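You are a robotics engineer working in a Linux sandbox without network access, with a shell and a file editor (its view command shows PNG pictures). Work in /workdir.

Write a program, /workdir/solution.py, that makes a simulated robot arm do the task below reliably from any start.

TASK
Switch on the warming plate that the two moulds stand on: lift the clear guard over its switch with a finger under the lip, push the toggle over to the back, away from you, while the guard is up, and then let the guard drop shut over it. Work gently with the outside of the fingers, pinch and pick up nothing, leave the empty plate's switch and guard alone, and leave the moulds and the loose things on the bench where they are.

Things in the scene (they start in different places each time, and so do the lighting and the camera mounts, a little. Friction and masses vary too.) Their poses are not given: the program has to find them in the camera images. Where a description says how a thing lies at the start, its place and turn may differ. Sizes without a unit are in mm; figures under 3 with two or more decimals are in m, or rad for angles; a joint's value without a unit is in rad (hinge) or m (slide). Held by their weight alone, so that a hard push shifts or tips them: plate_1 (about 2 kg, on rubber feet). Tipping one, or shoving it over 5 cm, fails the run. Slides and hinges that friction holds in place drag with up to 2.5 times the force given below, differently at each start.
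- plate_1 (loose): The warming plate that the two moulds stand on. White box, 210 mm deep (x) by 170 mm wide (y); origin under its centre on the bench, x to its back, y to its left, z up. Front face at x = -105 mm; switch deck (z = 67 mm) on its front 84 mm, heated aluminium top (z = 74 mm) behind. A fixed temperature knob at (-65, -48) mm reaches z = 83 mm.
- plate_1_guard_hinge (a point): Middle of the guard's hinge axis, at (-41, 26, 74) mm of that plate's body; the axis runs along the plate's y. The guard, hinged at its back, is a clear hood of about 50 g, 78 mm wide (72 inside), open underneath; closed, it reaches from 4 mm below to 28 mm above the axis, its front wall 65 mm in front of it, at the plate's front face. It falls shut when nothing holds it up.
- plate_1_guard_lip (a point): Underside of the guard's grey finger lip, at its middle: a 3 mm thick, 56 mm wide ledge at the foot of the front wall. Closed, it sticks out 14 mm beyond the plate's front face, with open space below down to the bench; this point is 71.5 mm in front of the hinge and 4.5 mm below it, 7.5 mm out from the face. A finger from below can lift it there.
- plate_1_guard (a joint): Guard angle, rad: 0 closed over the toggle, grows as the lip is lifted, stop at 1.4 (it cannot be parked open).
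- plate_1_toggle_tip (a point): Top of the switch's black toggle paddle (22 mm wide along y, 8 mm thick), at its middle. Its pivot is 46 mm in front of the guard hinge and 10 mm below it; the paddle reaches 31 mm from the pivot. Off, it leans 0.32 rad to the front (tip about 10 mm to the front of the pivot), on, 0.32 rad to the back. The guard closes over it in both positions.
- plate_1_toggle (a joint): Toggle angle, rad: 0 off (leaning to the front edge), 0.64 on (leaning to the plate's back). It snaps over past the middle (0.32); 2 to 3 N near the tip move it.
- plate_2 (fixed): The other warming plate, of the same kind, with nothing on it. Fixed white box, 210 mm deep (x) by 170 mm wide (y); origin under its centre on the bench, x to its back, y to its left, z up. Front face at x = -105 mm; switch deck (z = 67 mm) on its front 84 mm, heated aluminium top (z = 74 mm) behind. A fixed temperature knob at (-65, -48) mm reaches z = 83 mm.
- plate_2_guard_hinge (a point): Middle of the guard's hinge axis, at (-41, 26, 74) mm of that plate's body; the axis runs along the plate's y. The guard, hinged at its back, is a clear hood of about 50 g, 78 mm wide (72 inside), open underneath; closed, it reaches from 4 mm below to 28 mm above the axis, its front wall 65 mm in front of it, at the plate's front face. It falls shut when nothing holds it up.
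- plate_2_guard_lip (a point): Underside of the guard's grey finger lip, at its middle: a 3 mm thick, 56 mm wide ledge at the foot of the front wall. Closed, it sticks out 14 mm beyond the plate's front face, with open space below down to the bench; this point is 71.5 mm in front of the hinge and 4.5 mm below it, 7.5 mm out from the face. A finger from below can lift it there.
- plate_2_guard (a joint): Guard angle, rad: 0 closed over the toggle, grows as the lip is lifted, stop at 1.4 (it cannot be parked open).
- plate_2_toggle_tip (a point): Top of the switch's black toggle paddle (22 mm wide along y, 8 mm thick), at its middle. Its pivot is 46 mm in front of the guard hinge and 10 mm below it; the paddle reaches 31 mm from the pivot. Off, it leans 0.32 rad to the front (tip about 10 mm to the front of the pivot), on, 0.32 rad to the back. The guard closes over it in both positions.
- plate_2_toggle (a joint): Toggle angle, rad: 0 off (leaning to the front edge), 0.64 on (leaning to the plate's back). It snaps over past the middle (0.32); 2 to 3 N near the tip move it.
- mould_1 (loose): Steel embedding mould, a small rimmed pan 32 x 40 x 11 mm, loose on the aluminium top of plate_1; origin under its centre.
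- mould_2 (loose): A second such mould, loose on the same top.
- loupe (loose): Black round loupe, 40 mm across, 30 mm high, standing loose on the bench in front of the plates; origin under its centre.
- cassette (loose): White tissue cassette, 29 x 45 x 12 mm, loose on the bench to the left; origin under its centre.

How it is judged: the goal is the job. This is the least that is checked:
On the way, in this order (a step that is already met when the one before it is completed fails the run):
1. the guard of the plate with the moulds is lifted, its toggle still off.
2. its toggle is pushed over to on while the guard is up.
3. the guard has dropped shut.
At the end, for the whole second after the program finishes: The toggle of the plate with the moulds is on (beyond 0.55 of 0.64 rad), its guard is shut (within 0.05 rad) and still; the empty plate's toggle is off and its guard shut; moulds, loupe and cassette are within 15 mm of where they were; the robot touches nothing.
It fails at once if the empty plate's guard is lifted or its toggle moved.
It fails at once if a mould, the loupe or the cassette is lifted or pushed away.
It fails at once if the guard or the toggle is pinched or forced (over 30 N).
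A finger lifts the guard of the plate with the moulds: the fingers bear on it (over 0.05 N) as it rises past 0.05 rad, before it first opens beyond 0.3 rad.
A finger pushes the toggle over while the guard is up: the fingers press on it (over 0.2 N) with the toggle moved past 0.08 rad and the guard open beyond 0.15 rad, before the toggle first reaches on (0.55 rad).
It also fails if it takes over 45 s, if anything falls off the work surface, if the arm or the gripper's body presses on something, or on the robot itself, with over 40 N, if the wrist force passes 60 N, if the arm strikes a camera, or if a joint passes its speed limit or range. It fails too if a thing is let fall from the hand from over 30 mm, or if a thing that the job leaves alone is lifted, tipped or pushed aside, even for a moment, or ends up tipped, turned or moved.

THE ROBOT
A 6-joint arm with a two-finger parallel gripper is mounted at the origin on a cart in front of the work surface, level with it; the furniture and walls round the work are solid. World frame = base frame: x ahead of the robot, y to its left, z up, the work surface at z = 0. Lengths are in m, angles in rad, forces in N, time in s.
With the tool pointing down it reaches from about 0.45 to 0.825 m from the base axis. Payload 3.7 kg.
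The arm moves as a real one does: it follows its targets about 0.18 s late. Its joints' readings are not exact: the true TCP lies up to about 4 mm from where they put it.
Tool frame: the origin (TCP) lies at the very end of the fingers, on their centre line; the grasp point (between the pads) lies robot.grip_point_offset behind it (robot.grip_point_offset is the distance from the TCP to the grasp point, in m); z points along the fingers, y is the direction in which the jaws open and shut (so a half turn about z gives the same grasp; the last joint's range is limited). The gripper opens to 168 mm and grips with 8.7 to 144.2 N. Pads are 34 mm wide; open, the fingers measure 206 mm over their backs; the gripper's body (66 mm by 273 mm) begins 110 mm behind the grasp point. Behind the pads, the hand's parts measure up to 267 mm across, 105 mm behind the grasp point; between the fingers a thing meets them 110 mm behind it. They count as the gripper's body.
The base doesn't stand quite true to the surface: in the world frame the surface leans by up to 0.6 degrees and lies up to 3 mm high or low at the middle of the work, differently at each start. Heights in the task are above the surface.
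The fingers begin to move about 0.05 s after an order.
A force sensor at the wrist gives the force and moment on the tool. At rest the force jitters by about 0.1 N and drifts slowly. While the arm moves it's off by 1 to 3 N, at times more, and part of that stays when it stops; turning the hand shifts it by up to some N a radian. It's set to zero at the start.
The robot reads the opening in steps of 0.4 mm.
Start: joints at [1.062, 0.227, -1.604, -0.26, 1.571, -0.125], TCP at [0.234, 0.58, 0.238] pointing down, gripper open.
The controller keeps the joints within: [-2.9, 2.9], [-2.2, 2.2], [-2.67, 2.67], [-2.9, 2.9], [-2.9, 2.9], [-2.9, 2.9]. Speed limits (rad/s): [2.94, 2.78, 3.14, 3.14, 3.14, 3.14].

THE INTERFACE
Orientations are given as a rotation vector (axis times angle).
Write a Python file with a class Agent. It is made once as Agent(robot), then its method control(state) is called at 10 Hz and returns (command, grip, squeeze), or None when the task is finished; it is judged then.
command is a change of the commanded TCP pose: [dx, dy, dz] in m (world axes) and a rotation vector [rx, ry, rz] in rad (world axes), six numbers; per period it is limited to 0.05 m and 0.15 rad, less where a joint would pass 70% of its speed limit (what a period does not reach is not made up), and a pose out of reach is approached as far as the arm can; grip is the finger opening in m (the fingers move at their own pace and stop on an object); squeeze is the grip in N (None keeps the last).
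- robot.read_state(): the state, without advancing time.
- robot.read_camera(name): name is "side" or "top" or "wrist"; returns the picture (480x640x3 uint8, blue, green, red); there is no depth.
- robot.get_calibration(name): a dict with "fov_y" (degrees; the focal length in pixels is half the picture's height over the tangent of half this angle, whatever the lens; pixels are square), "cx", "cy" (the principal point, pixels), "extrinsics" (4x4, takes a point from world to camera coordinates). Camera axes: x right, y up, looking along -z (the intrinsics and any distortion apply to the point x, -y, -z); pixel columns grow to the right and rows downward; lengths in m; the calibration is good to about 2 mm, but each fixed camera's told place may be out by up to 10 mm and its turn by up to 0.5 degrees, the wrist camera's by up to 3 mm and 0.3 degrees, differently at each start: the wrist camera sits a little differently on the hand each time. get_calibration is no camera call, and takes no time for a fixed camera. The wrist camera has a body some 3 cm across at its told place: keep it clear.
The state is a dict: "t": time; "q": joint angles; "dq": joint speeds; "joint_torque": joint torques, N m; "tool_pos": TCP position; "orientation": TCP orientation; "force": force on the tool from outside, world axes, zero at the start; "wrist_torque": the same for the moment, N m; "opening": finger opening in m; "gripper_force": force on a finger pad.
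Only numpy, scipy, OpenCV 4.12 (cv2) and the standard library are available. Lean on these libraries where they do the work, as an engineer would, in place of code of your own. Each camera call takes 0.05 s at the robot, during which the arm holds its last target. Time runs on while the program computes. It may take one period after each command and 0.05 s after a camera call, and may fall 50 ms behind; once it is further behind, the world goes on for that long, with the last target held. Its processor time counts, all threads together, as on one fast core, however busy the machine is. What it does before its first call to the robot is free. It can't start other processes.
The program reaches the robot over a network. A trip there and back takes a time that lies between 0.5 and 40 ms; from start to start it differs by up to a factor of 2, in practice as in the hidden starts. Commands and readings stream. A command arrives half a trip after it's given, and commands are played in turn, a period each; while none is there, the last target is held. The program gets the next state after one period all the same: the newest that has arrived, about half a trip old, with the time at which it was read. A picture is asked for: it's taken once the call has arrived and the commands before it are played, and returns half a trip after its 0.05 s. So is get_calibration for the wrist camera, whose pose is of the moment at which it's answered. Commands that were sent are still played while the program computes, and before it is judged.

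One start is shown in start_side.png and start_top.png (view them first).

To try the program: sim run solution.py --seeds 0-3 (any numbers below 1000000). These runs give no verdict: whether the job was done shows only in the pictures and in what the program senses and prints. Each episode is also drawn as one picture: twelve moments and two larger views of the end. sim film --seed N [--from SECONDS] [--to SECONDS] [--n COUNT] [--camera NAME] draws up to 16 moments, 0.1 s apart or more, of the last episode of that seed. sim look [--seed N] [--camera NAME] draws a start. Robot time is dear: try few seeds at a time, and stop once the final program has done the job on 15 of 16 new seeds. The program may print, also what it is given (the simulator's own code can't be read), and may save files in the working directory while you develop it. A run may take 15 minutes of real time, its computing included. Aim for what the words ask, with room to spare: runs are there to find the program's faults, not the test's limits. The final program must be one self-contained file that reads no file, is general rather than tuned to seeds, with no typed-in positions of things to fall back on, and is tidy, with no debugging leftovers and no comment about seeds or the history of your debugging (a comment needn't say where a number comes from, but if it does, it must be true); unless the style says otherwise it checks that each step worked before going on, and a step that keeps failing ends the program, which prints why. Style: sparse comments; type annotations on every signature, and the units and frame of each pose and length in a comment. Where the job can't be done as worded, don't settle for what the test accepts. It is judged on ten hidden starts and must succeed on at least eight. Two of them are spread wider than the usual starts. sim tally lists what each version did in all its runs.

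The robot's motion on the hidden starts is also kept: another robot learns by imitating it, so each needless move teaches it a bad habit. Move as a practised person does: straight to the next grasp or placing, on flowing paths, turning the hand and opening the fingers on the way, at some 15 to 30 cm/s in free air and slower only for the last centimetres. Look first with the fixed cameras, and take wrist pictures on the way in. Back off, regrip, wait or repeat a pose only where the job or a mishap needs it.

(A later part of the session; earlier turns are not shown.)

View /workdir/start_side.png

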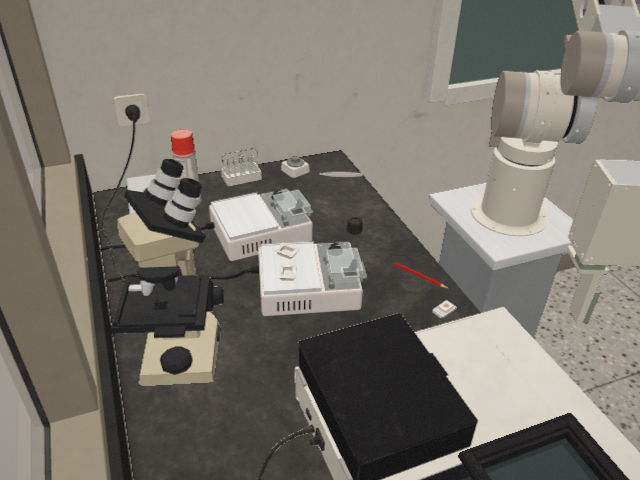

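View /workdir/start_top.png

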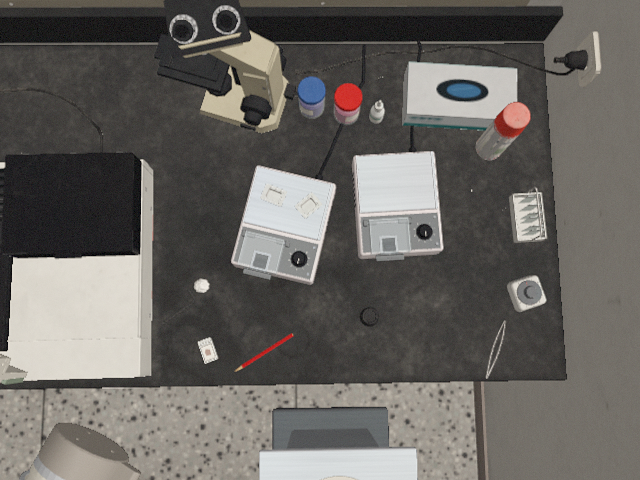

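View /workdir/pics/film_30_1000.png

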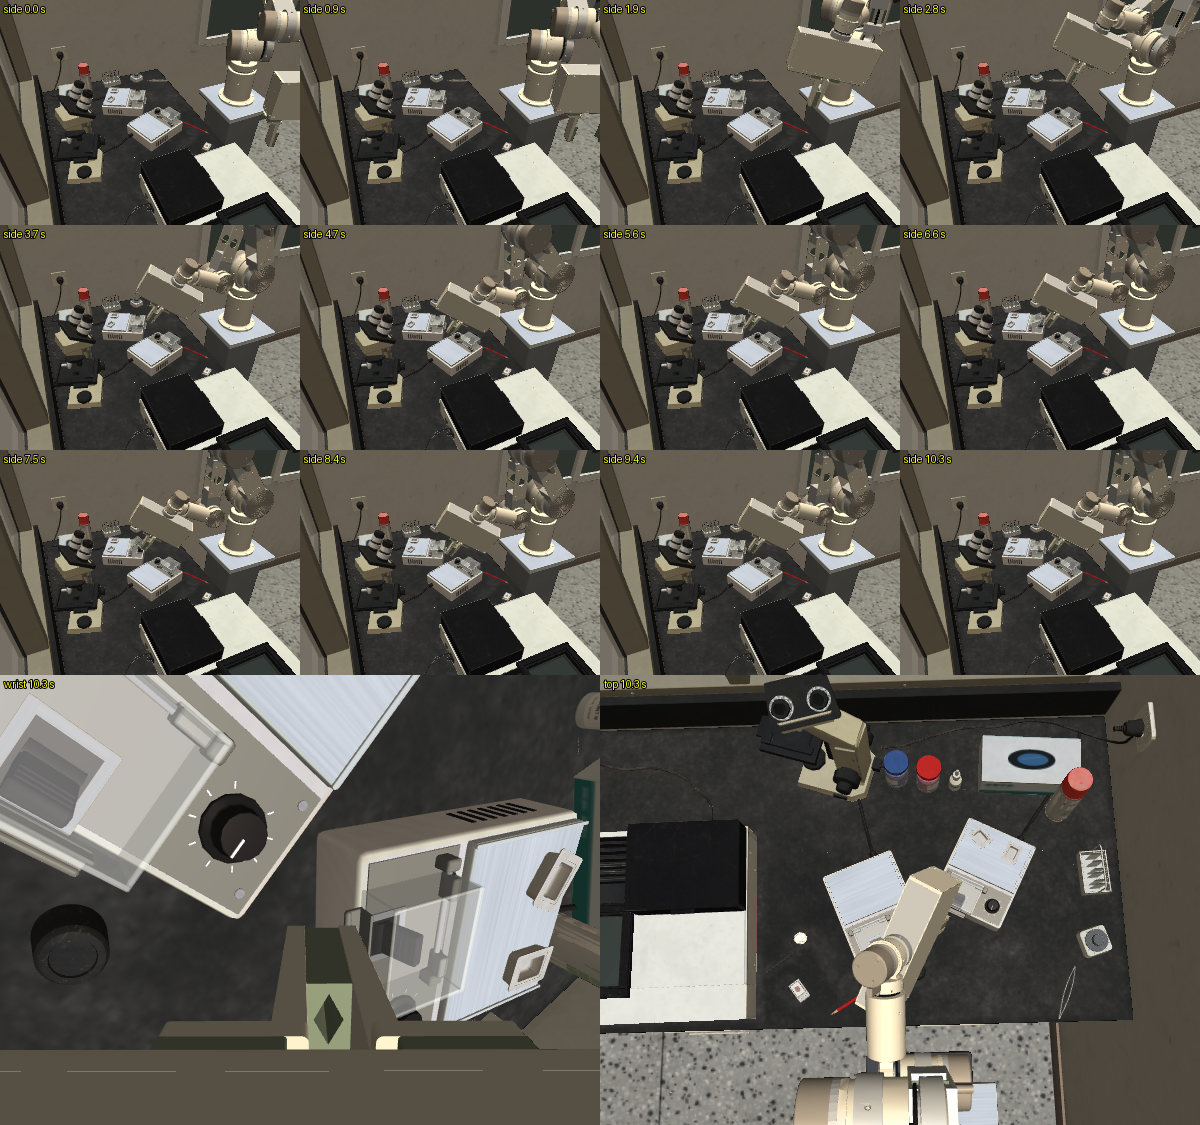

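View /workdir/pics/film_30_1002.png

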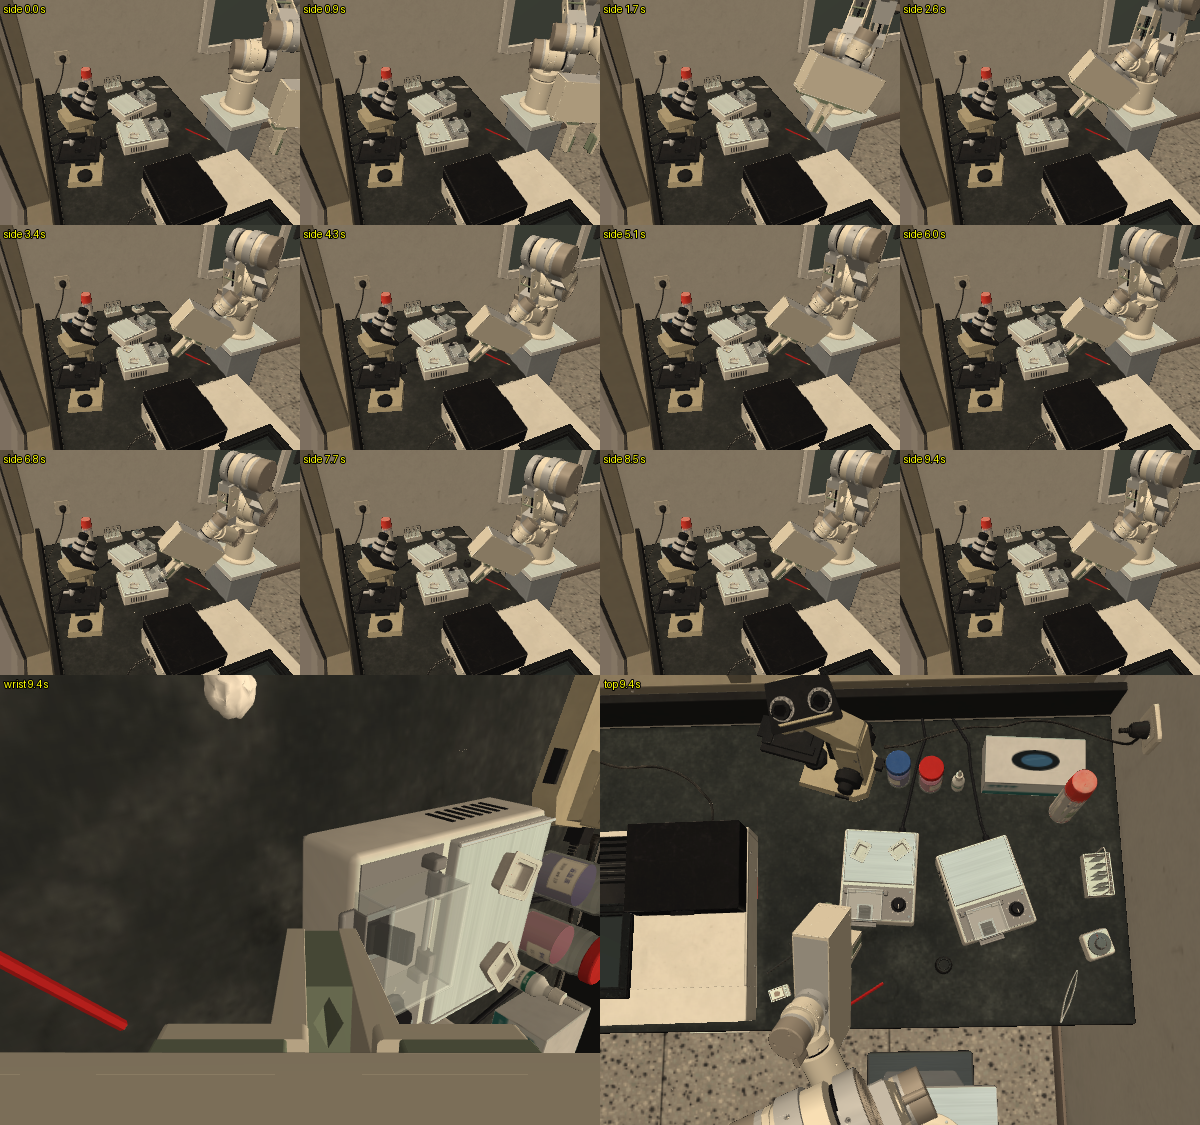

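```bash
cd /workdir; for r in 1004-1007 1008-1011 1012-1015; do sim run solution.py --seeds $r | grep -v -e drawn -e printed; done
python3 - <<'E'
import cv2,glob,numpy as np
fs=[sorted(glob.glob(f'pics/film_*_{s}.png'))[-1] for s in range(1000,1016)]
w=[cv2.imread(f)[675:1125,0:600] for f in fs];w=[cv2.resize(i[60:380,90:570],None,fx=1,fy=1) for i in w]
cv2.imwrite('m.png',np.vstack([np.hstack(w[i:i+4]) for i in range(0,16,4)]))
import subprocess
t=[]
for s,f in zip(range(1000,1016),fs):
    a=cv2.imread(subprocess.check_output(f'sim look --seed {s} --camera top',shell=True,text=True).split()[1]);b=cv2.resize(cv2.imread(f)[675:1125,600:1200],(640,480))
    g=lambda i:cv2.GaussianBlur(cv2.cvtColor(i,cv2.COLOR_BGR2GRAY),(0,0),.7).astype('f');a,b=g(a),g(b);b*=np.median(a[:130])/np.median(b[:130])
    t.append(np.clip(np.dstack([a,a,b])**.7*5.3,0,255).astype('u1')[90:390,130:610])
cv2.imwrite('m2.png',np.vstack([np.hstack(t[i:i+4]) for i in range(0,16,4)]))
E
```

View /workdir/m.png

View /workdir/m2.png

```text
seed 1004: ran (9.08 s, 0.12 s of it while the program computed)
  peaks (forces smoothed over 0.04 s; joint_speed as a share of its limit): {'wrist_N': 4.47, 'joint_speed': 0.35}
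    The plate is switched on and its guard is shut.
seed 1005: ran (9.38 s, 0.07 s of it while the program computed)
  peaks (forces smoothed over 0.04 s; joint_speed as a share of its limit): {'wrist_N': 5.06, 'joint_speed': 0.3}
    The plate is switched on and its guard is shut.
seed 1006: ran (9.22 s, 0.17 s of it while the program computed)
  peaks (forces smoothed over 0.04 s; joint_speed as a share of its limit): {'wrist_N': 4.71, 'joint_speed': 0.34}
    The plate is switched on and its guard is shut.
seed 1007: ran (10.4 s, 0.05 s of it while the program computed)
  peaks (forces smoothed over 0.04 s; joint_speed as a share of its limit): {'wrist_N': 3.83, 'joint_speed': 0.28}
    The plate is switched on and its guard is shut.
4 run
seed 1008: ran (9.76 s, 0.2 s of it while the program computed)
  peaks (forces smoothed over 0.04 s; joint_speed as a share of its limit): {'wrist_N': 4.2, 'joint_speed': 0.33}
    The plate is switched on and its guard is shut.
seed 1009: ran (9.25 s, 0.14 s of it while the program computed)
  peaks (forces smoothed over 0.04 s; joint_speed as a share of its limit): {'wrist_N': 4.36, 'joint_speed': 0.34}
    The plate is switched on and its guard is shut.
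seed 1010: ran (9.18 s, 0.09 s of it while the program computed)
  peaks (forces smoothed over 0.04 s; joint_speed as a share of its limit): {'wrist_N': 5.02, 'joint_speed': 0.34}
    The plate is switched on and its guard is shut.
seed 1011: ran (9.5 s)
  peaks (forces smoothed over 0.04 s; joint_speed as a share of its limit): {'wrist_N': 4.45, 'joint_speed': 0.31}
    The plate is switched on and its guard is shut.
4 run
seed 1012: ran (9.9 s)
  peaks (forces smoothed over 0.04 s; joint_speed as a share of its limit): {'wrist_N': 3.79, 'joint_speed': 0.29}
    The plate is switched on and its guard is shut.
seed 1013: ran (9.37 s, 0.07 s of it while the program computed)
  peaks (forces smoothed over 0.04 s; joint_speed as a share of its limit): {'wrist_N': 4.42, 'joint_speed': 0.33}
    The plate is switched on and its guard is shut.
seed 1014: ran (10.7 s, 0.05 s of it while the program computed)
  peaks (forces smoothed over 0.04 s; joint_speed as a share of its limit): {'wrist_N': 4.21, 'joint_speed': 0.28}
    The plate is switched on and its guard is shut.
seed 1015: ran (10.67 s, 0.1 s of it while the program computed)
  peaks (forces smoothed over 0.04 s; joint_speed as a share of its limit): {'wrist_N': 4.39, 'joint_speed': 0.29}
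    The plate is switched on and its guard is shut.
4 run
```

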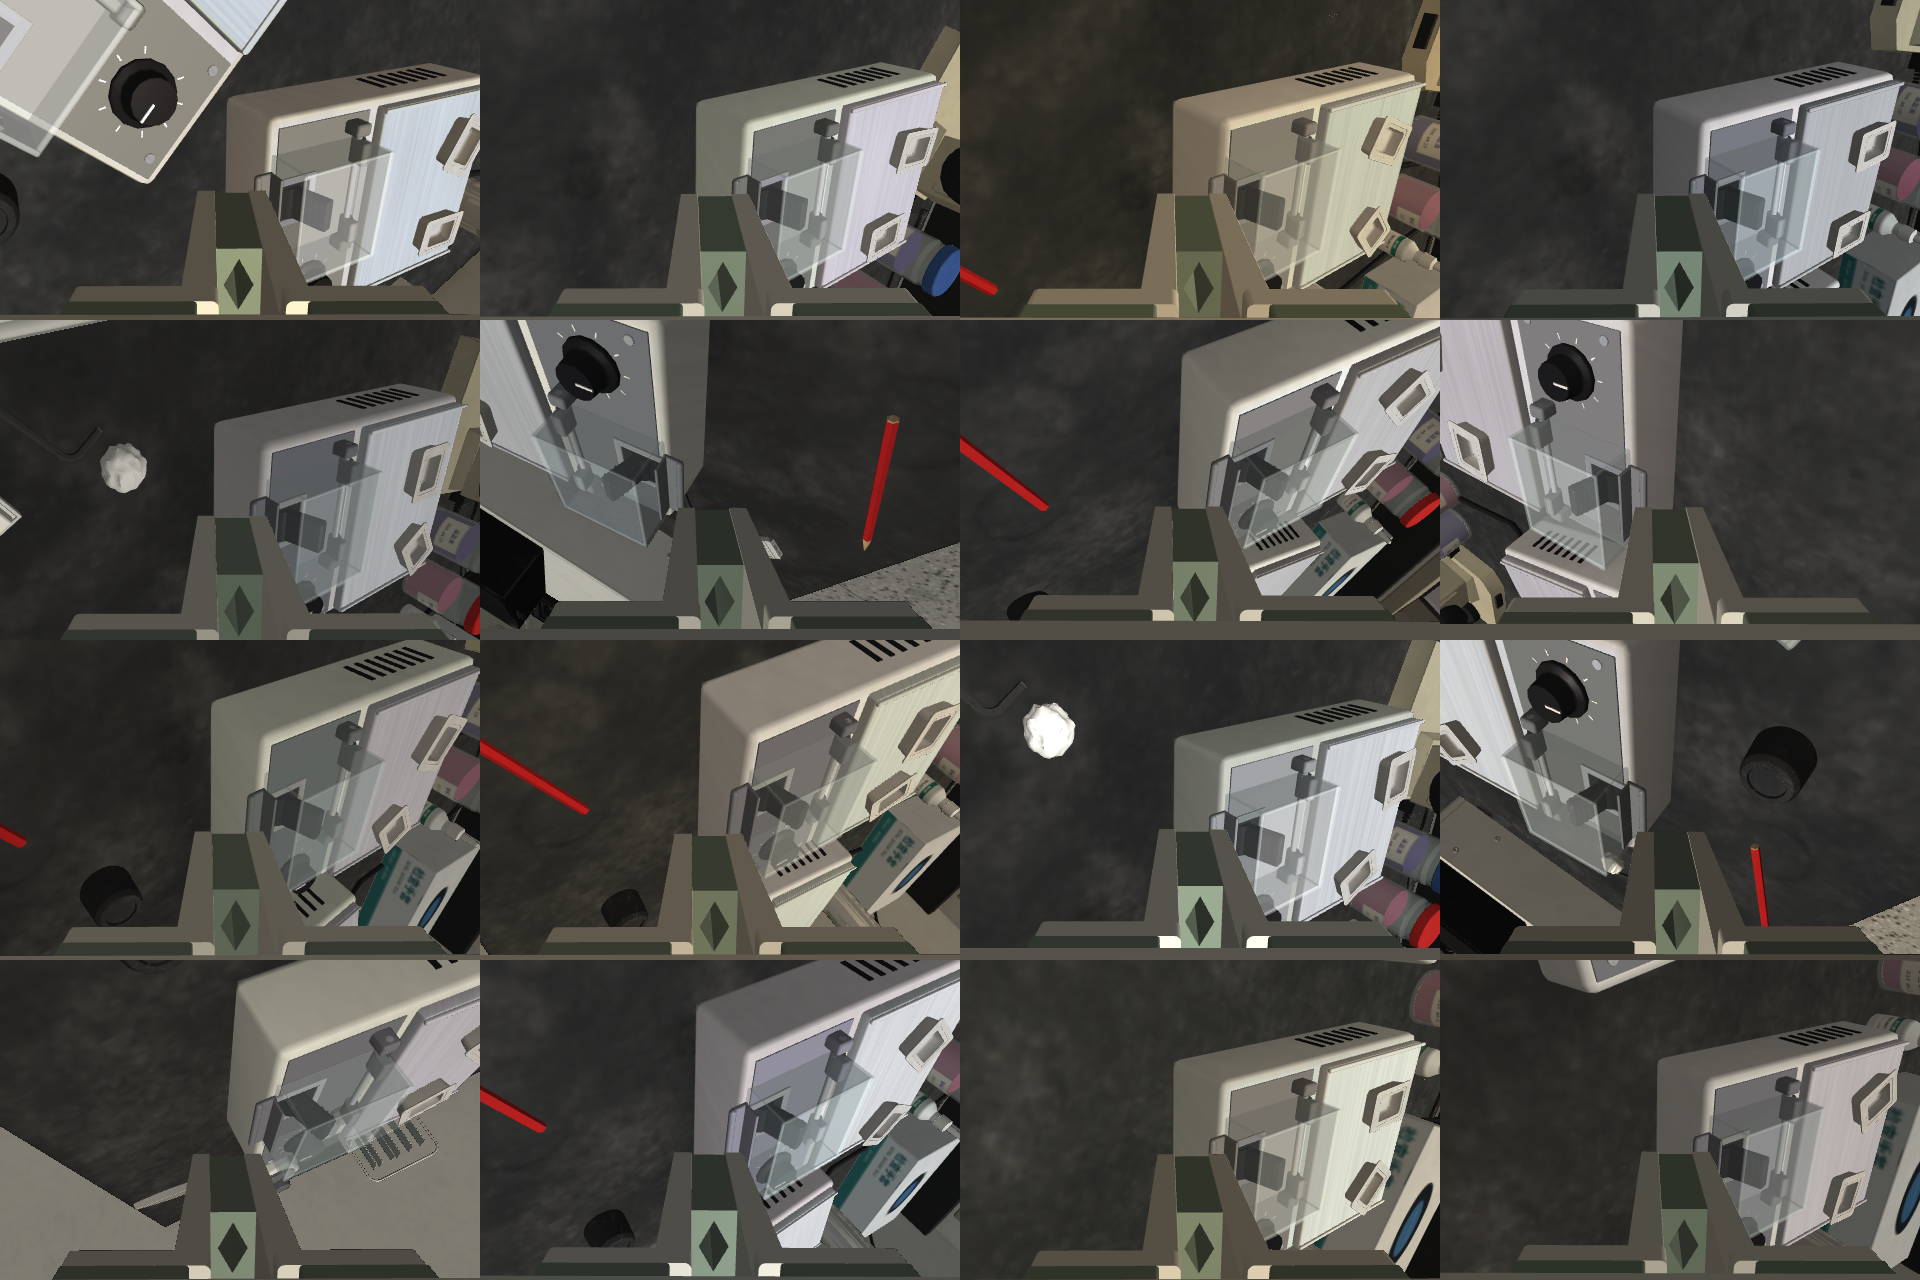

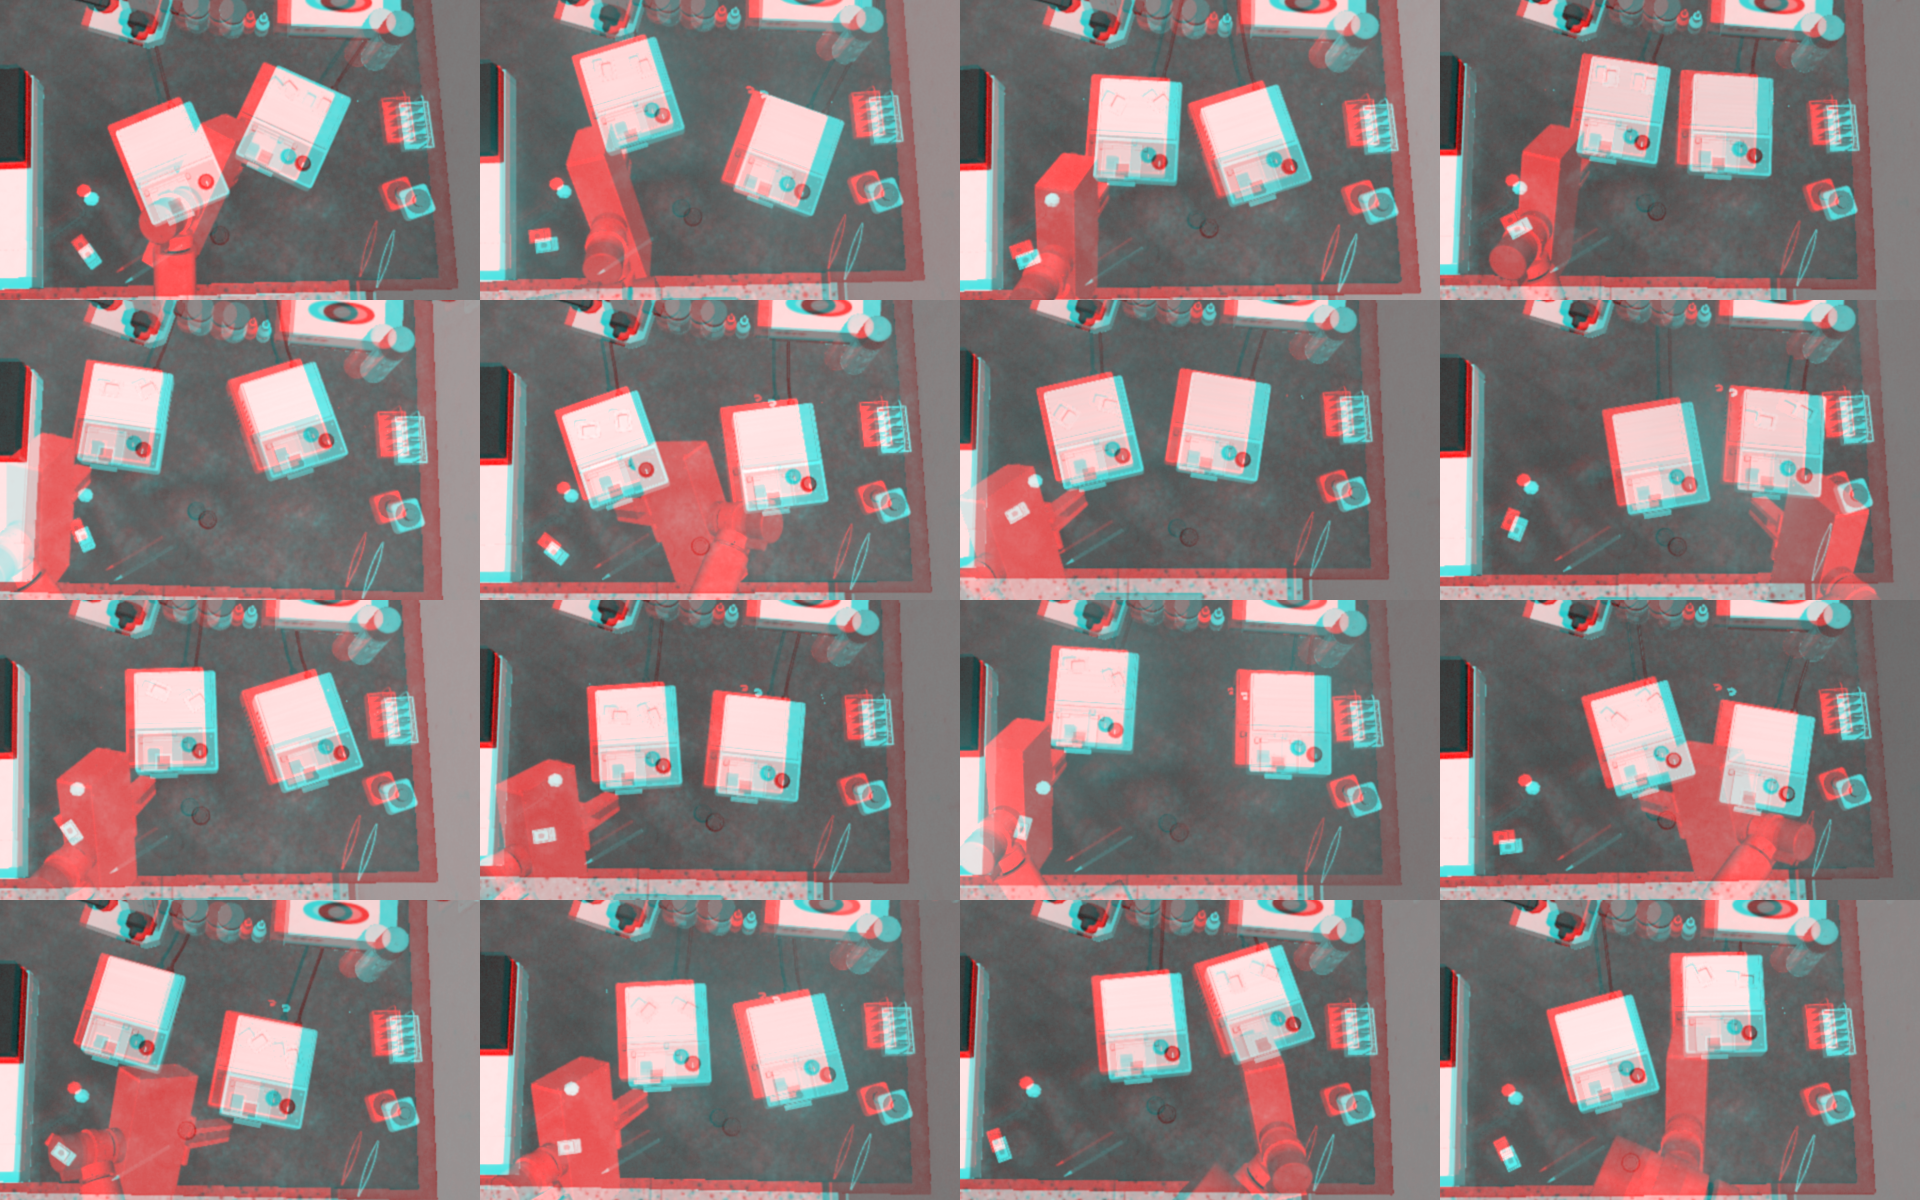

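```bash
cd /workdir; python3 - <<'E'
import cv2,glob,numpy as np,subprocess
t=[];sift=cv2.SIFT_create()
for s in range(1000,1016):
    f=sorted(glob.glob(f'pics/film_*_{s}.png'))[-1]
    a=cv2.imread(subprocess.check_output(f'sim look --seed {s} --camera top',shell=True,text=True).split()[1],0);b=cv2.imread(f,0)[675:1125,600:1200]
    (ka,da),(kb,db)=sift.detectAndCompute(a,None),sift.detectAndCompute(b,None);m=[x for x,y in cv2.BFMatcher().knnMatch(db,da,k=2) if x.distance<.75*y.distance]
    M,_=cv2.estimateAffinePartial2D(np.float32([kb[x.queryIdx].pt for x in m]),np.float32([ka[x.trainIdx].pt for x in m]),ransacReprojThreshold=1);b=cv2.warpAffine(b,M,(640,480))
    g=lambda i:cv2.GaussianBlur(i,(0,0),.7).astype('f');a,b=g(a),g(b);b*=np.median(a[60:140,200:550])/np.median(b[60:140,200:550])
    t.append(np.clip(np.dstack([a,a,b])**.7*5.3,0,255).astype('u1')[90:390,130:610])
cv2.imwrite('m2.png',np.vstack([np.hstack(t[i:i+4]) for i in range(0,16,4)]))
E
sim film --seed 1011 --from 3.4 --to 7.9 --n 16 --camera wrist; sim tally | tail -25; grep -n -i -e seed -e "print(" solution.py
```

View /workdir/m2.png

```text
picture: /workdir/pics/part_2_1011.png
versions 1-3: 4 runs
version 4, dev.py: 3 runs, on seeds 3-4,8; peak wrist force 4 N, highest fall 0 mm, largest shift of a thing to be left alone 0 mm
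version 5, dev.py: 1 runs, on seeds 3; peak wrist force 1 N, highest fall 0 mm, largest shift of a thing to be left alone 0 mm
version 6, dev.py: 1 runs, on seeds 3; peak wrist force 14 N, highest fall 0 mm, largest shift of a thing to be left alone 18 mm
version 7, exp.py: 1 runs, on seeds 3; peak wrist force 12 N, highest fall 0 mm, largest shift of a thing to be left alone 0 mm
version 8, exp2.py: 5 runs, on seeds 0-2,4-5; peak wrist force 6 N, highest fall 0 mm, largest shift of a thing to be left alone 0 mm
version 9, dev.py: 2 runs, on seeds 3,8; peak wrist force 6 N, highest fall 0 mm, largest shift of a thing to be left alone 0 mm
version 10, dev.py: 4 runs, on seeds 12,21,31,44; peak wrist force 6 N, highest fall 0 mm, largest shift of a thing to be left alone 0 mm
version 11, inj.py: 1 runs, on seeds 12; peak wrist force 20 N, highest fall 0 mm, largest shift of a thing to be left alone 11 mm
version 12, dev.py: 2 runs, on seeds 31,52; peak wrist force 10 N, highest fall 0 mm, largest shift of a thing to be left alone 0 mm
version 13, dev.py: 1 runs, on seeds 31; peak wrist force 4 N, highest fall 0 mm, largest shift of a thing to be left alone 0 mm
version 14, low.py: 1 runs, on seeds 0; peak wrist force 10 N, highest fall 0 mm, largest shift of a thing to be left alone 0 mm
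version 15, solution.py as it stands: 16 runs, on seeds 1000-1015; peak wrist force 5 N, highest fall 0 mm, largest shift of a thing to be left alone 0 mm
555:            print(f"Stopped: {failure}")
670:                print(f"Backing out: {mishap}.")
678:                print("The plate is switched on and its guard is shut.")
```

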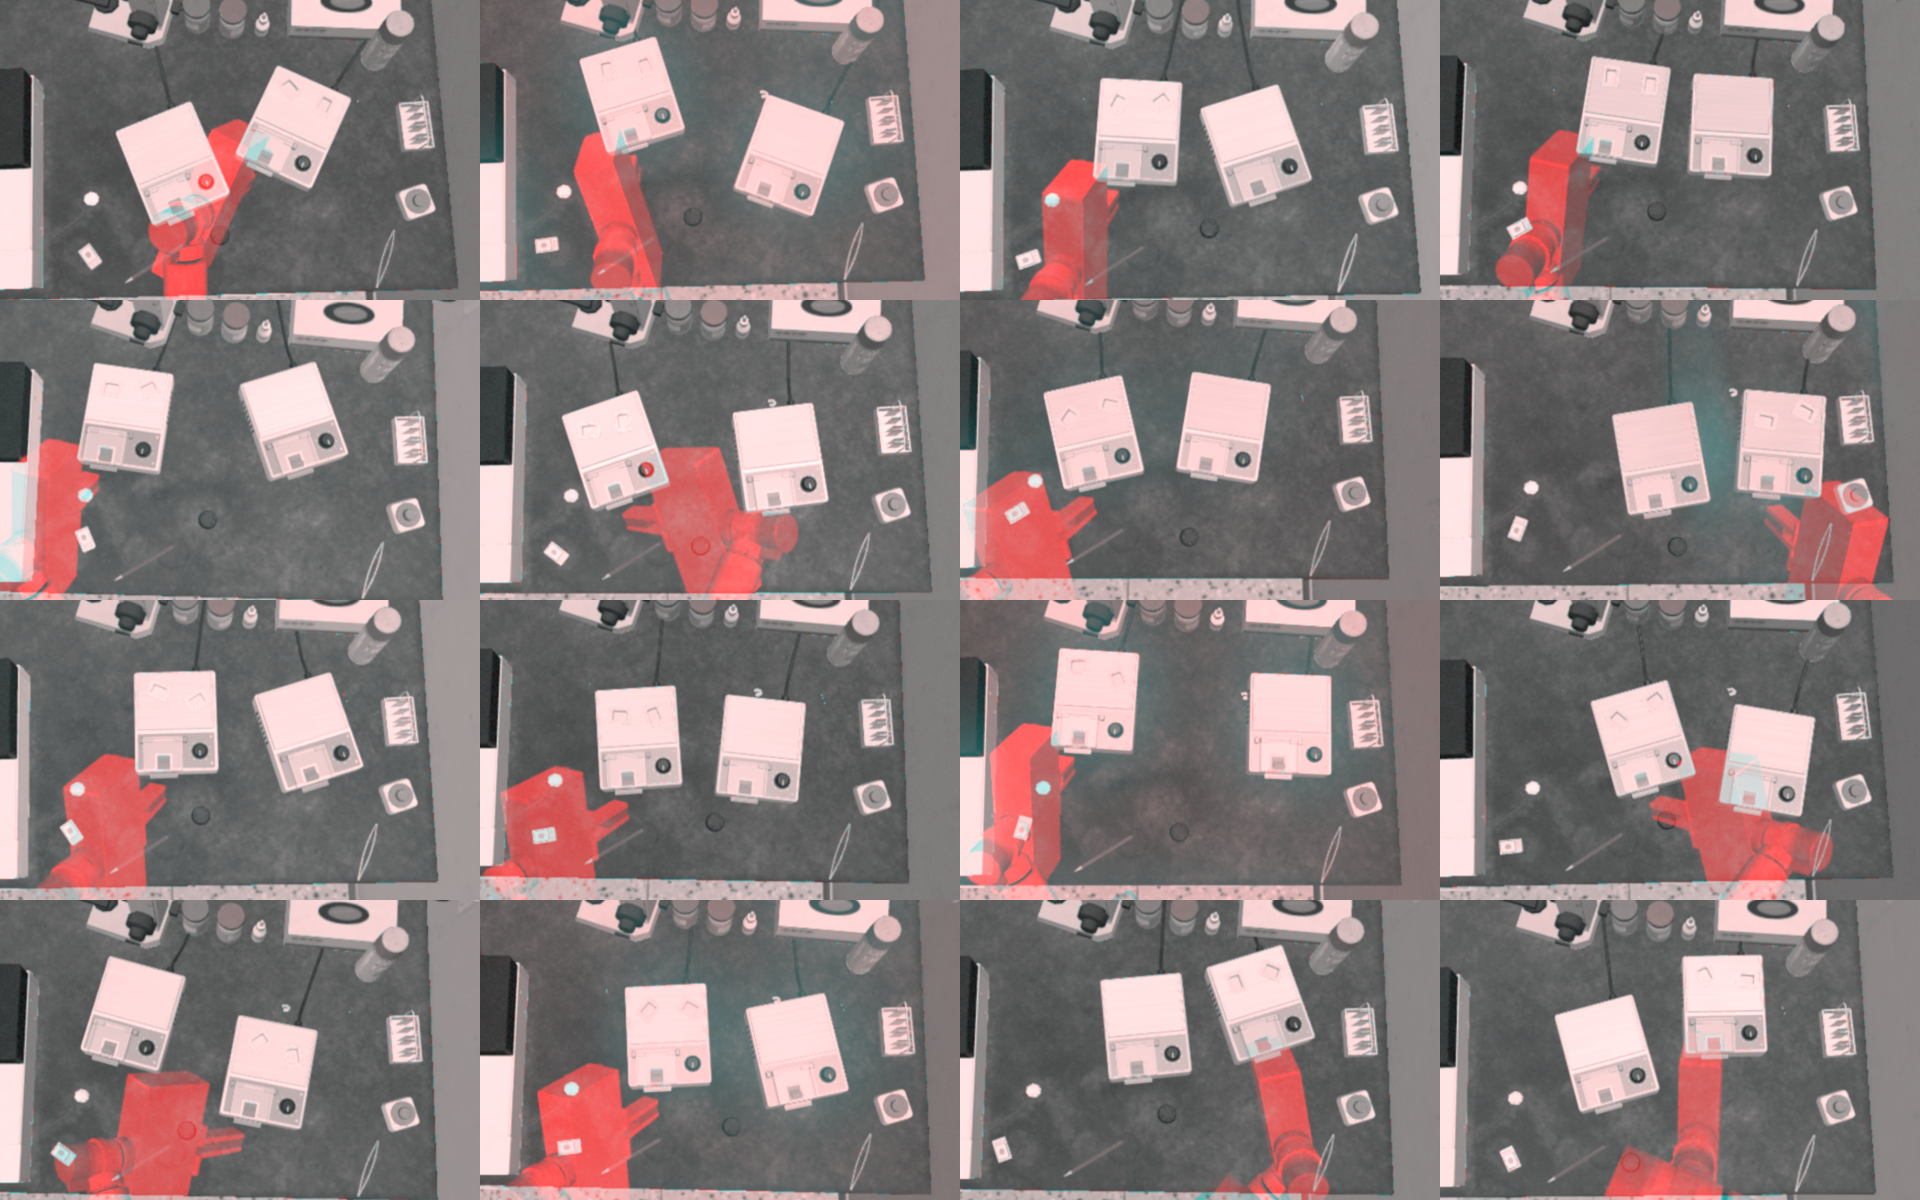

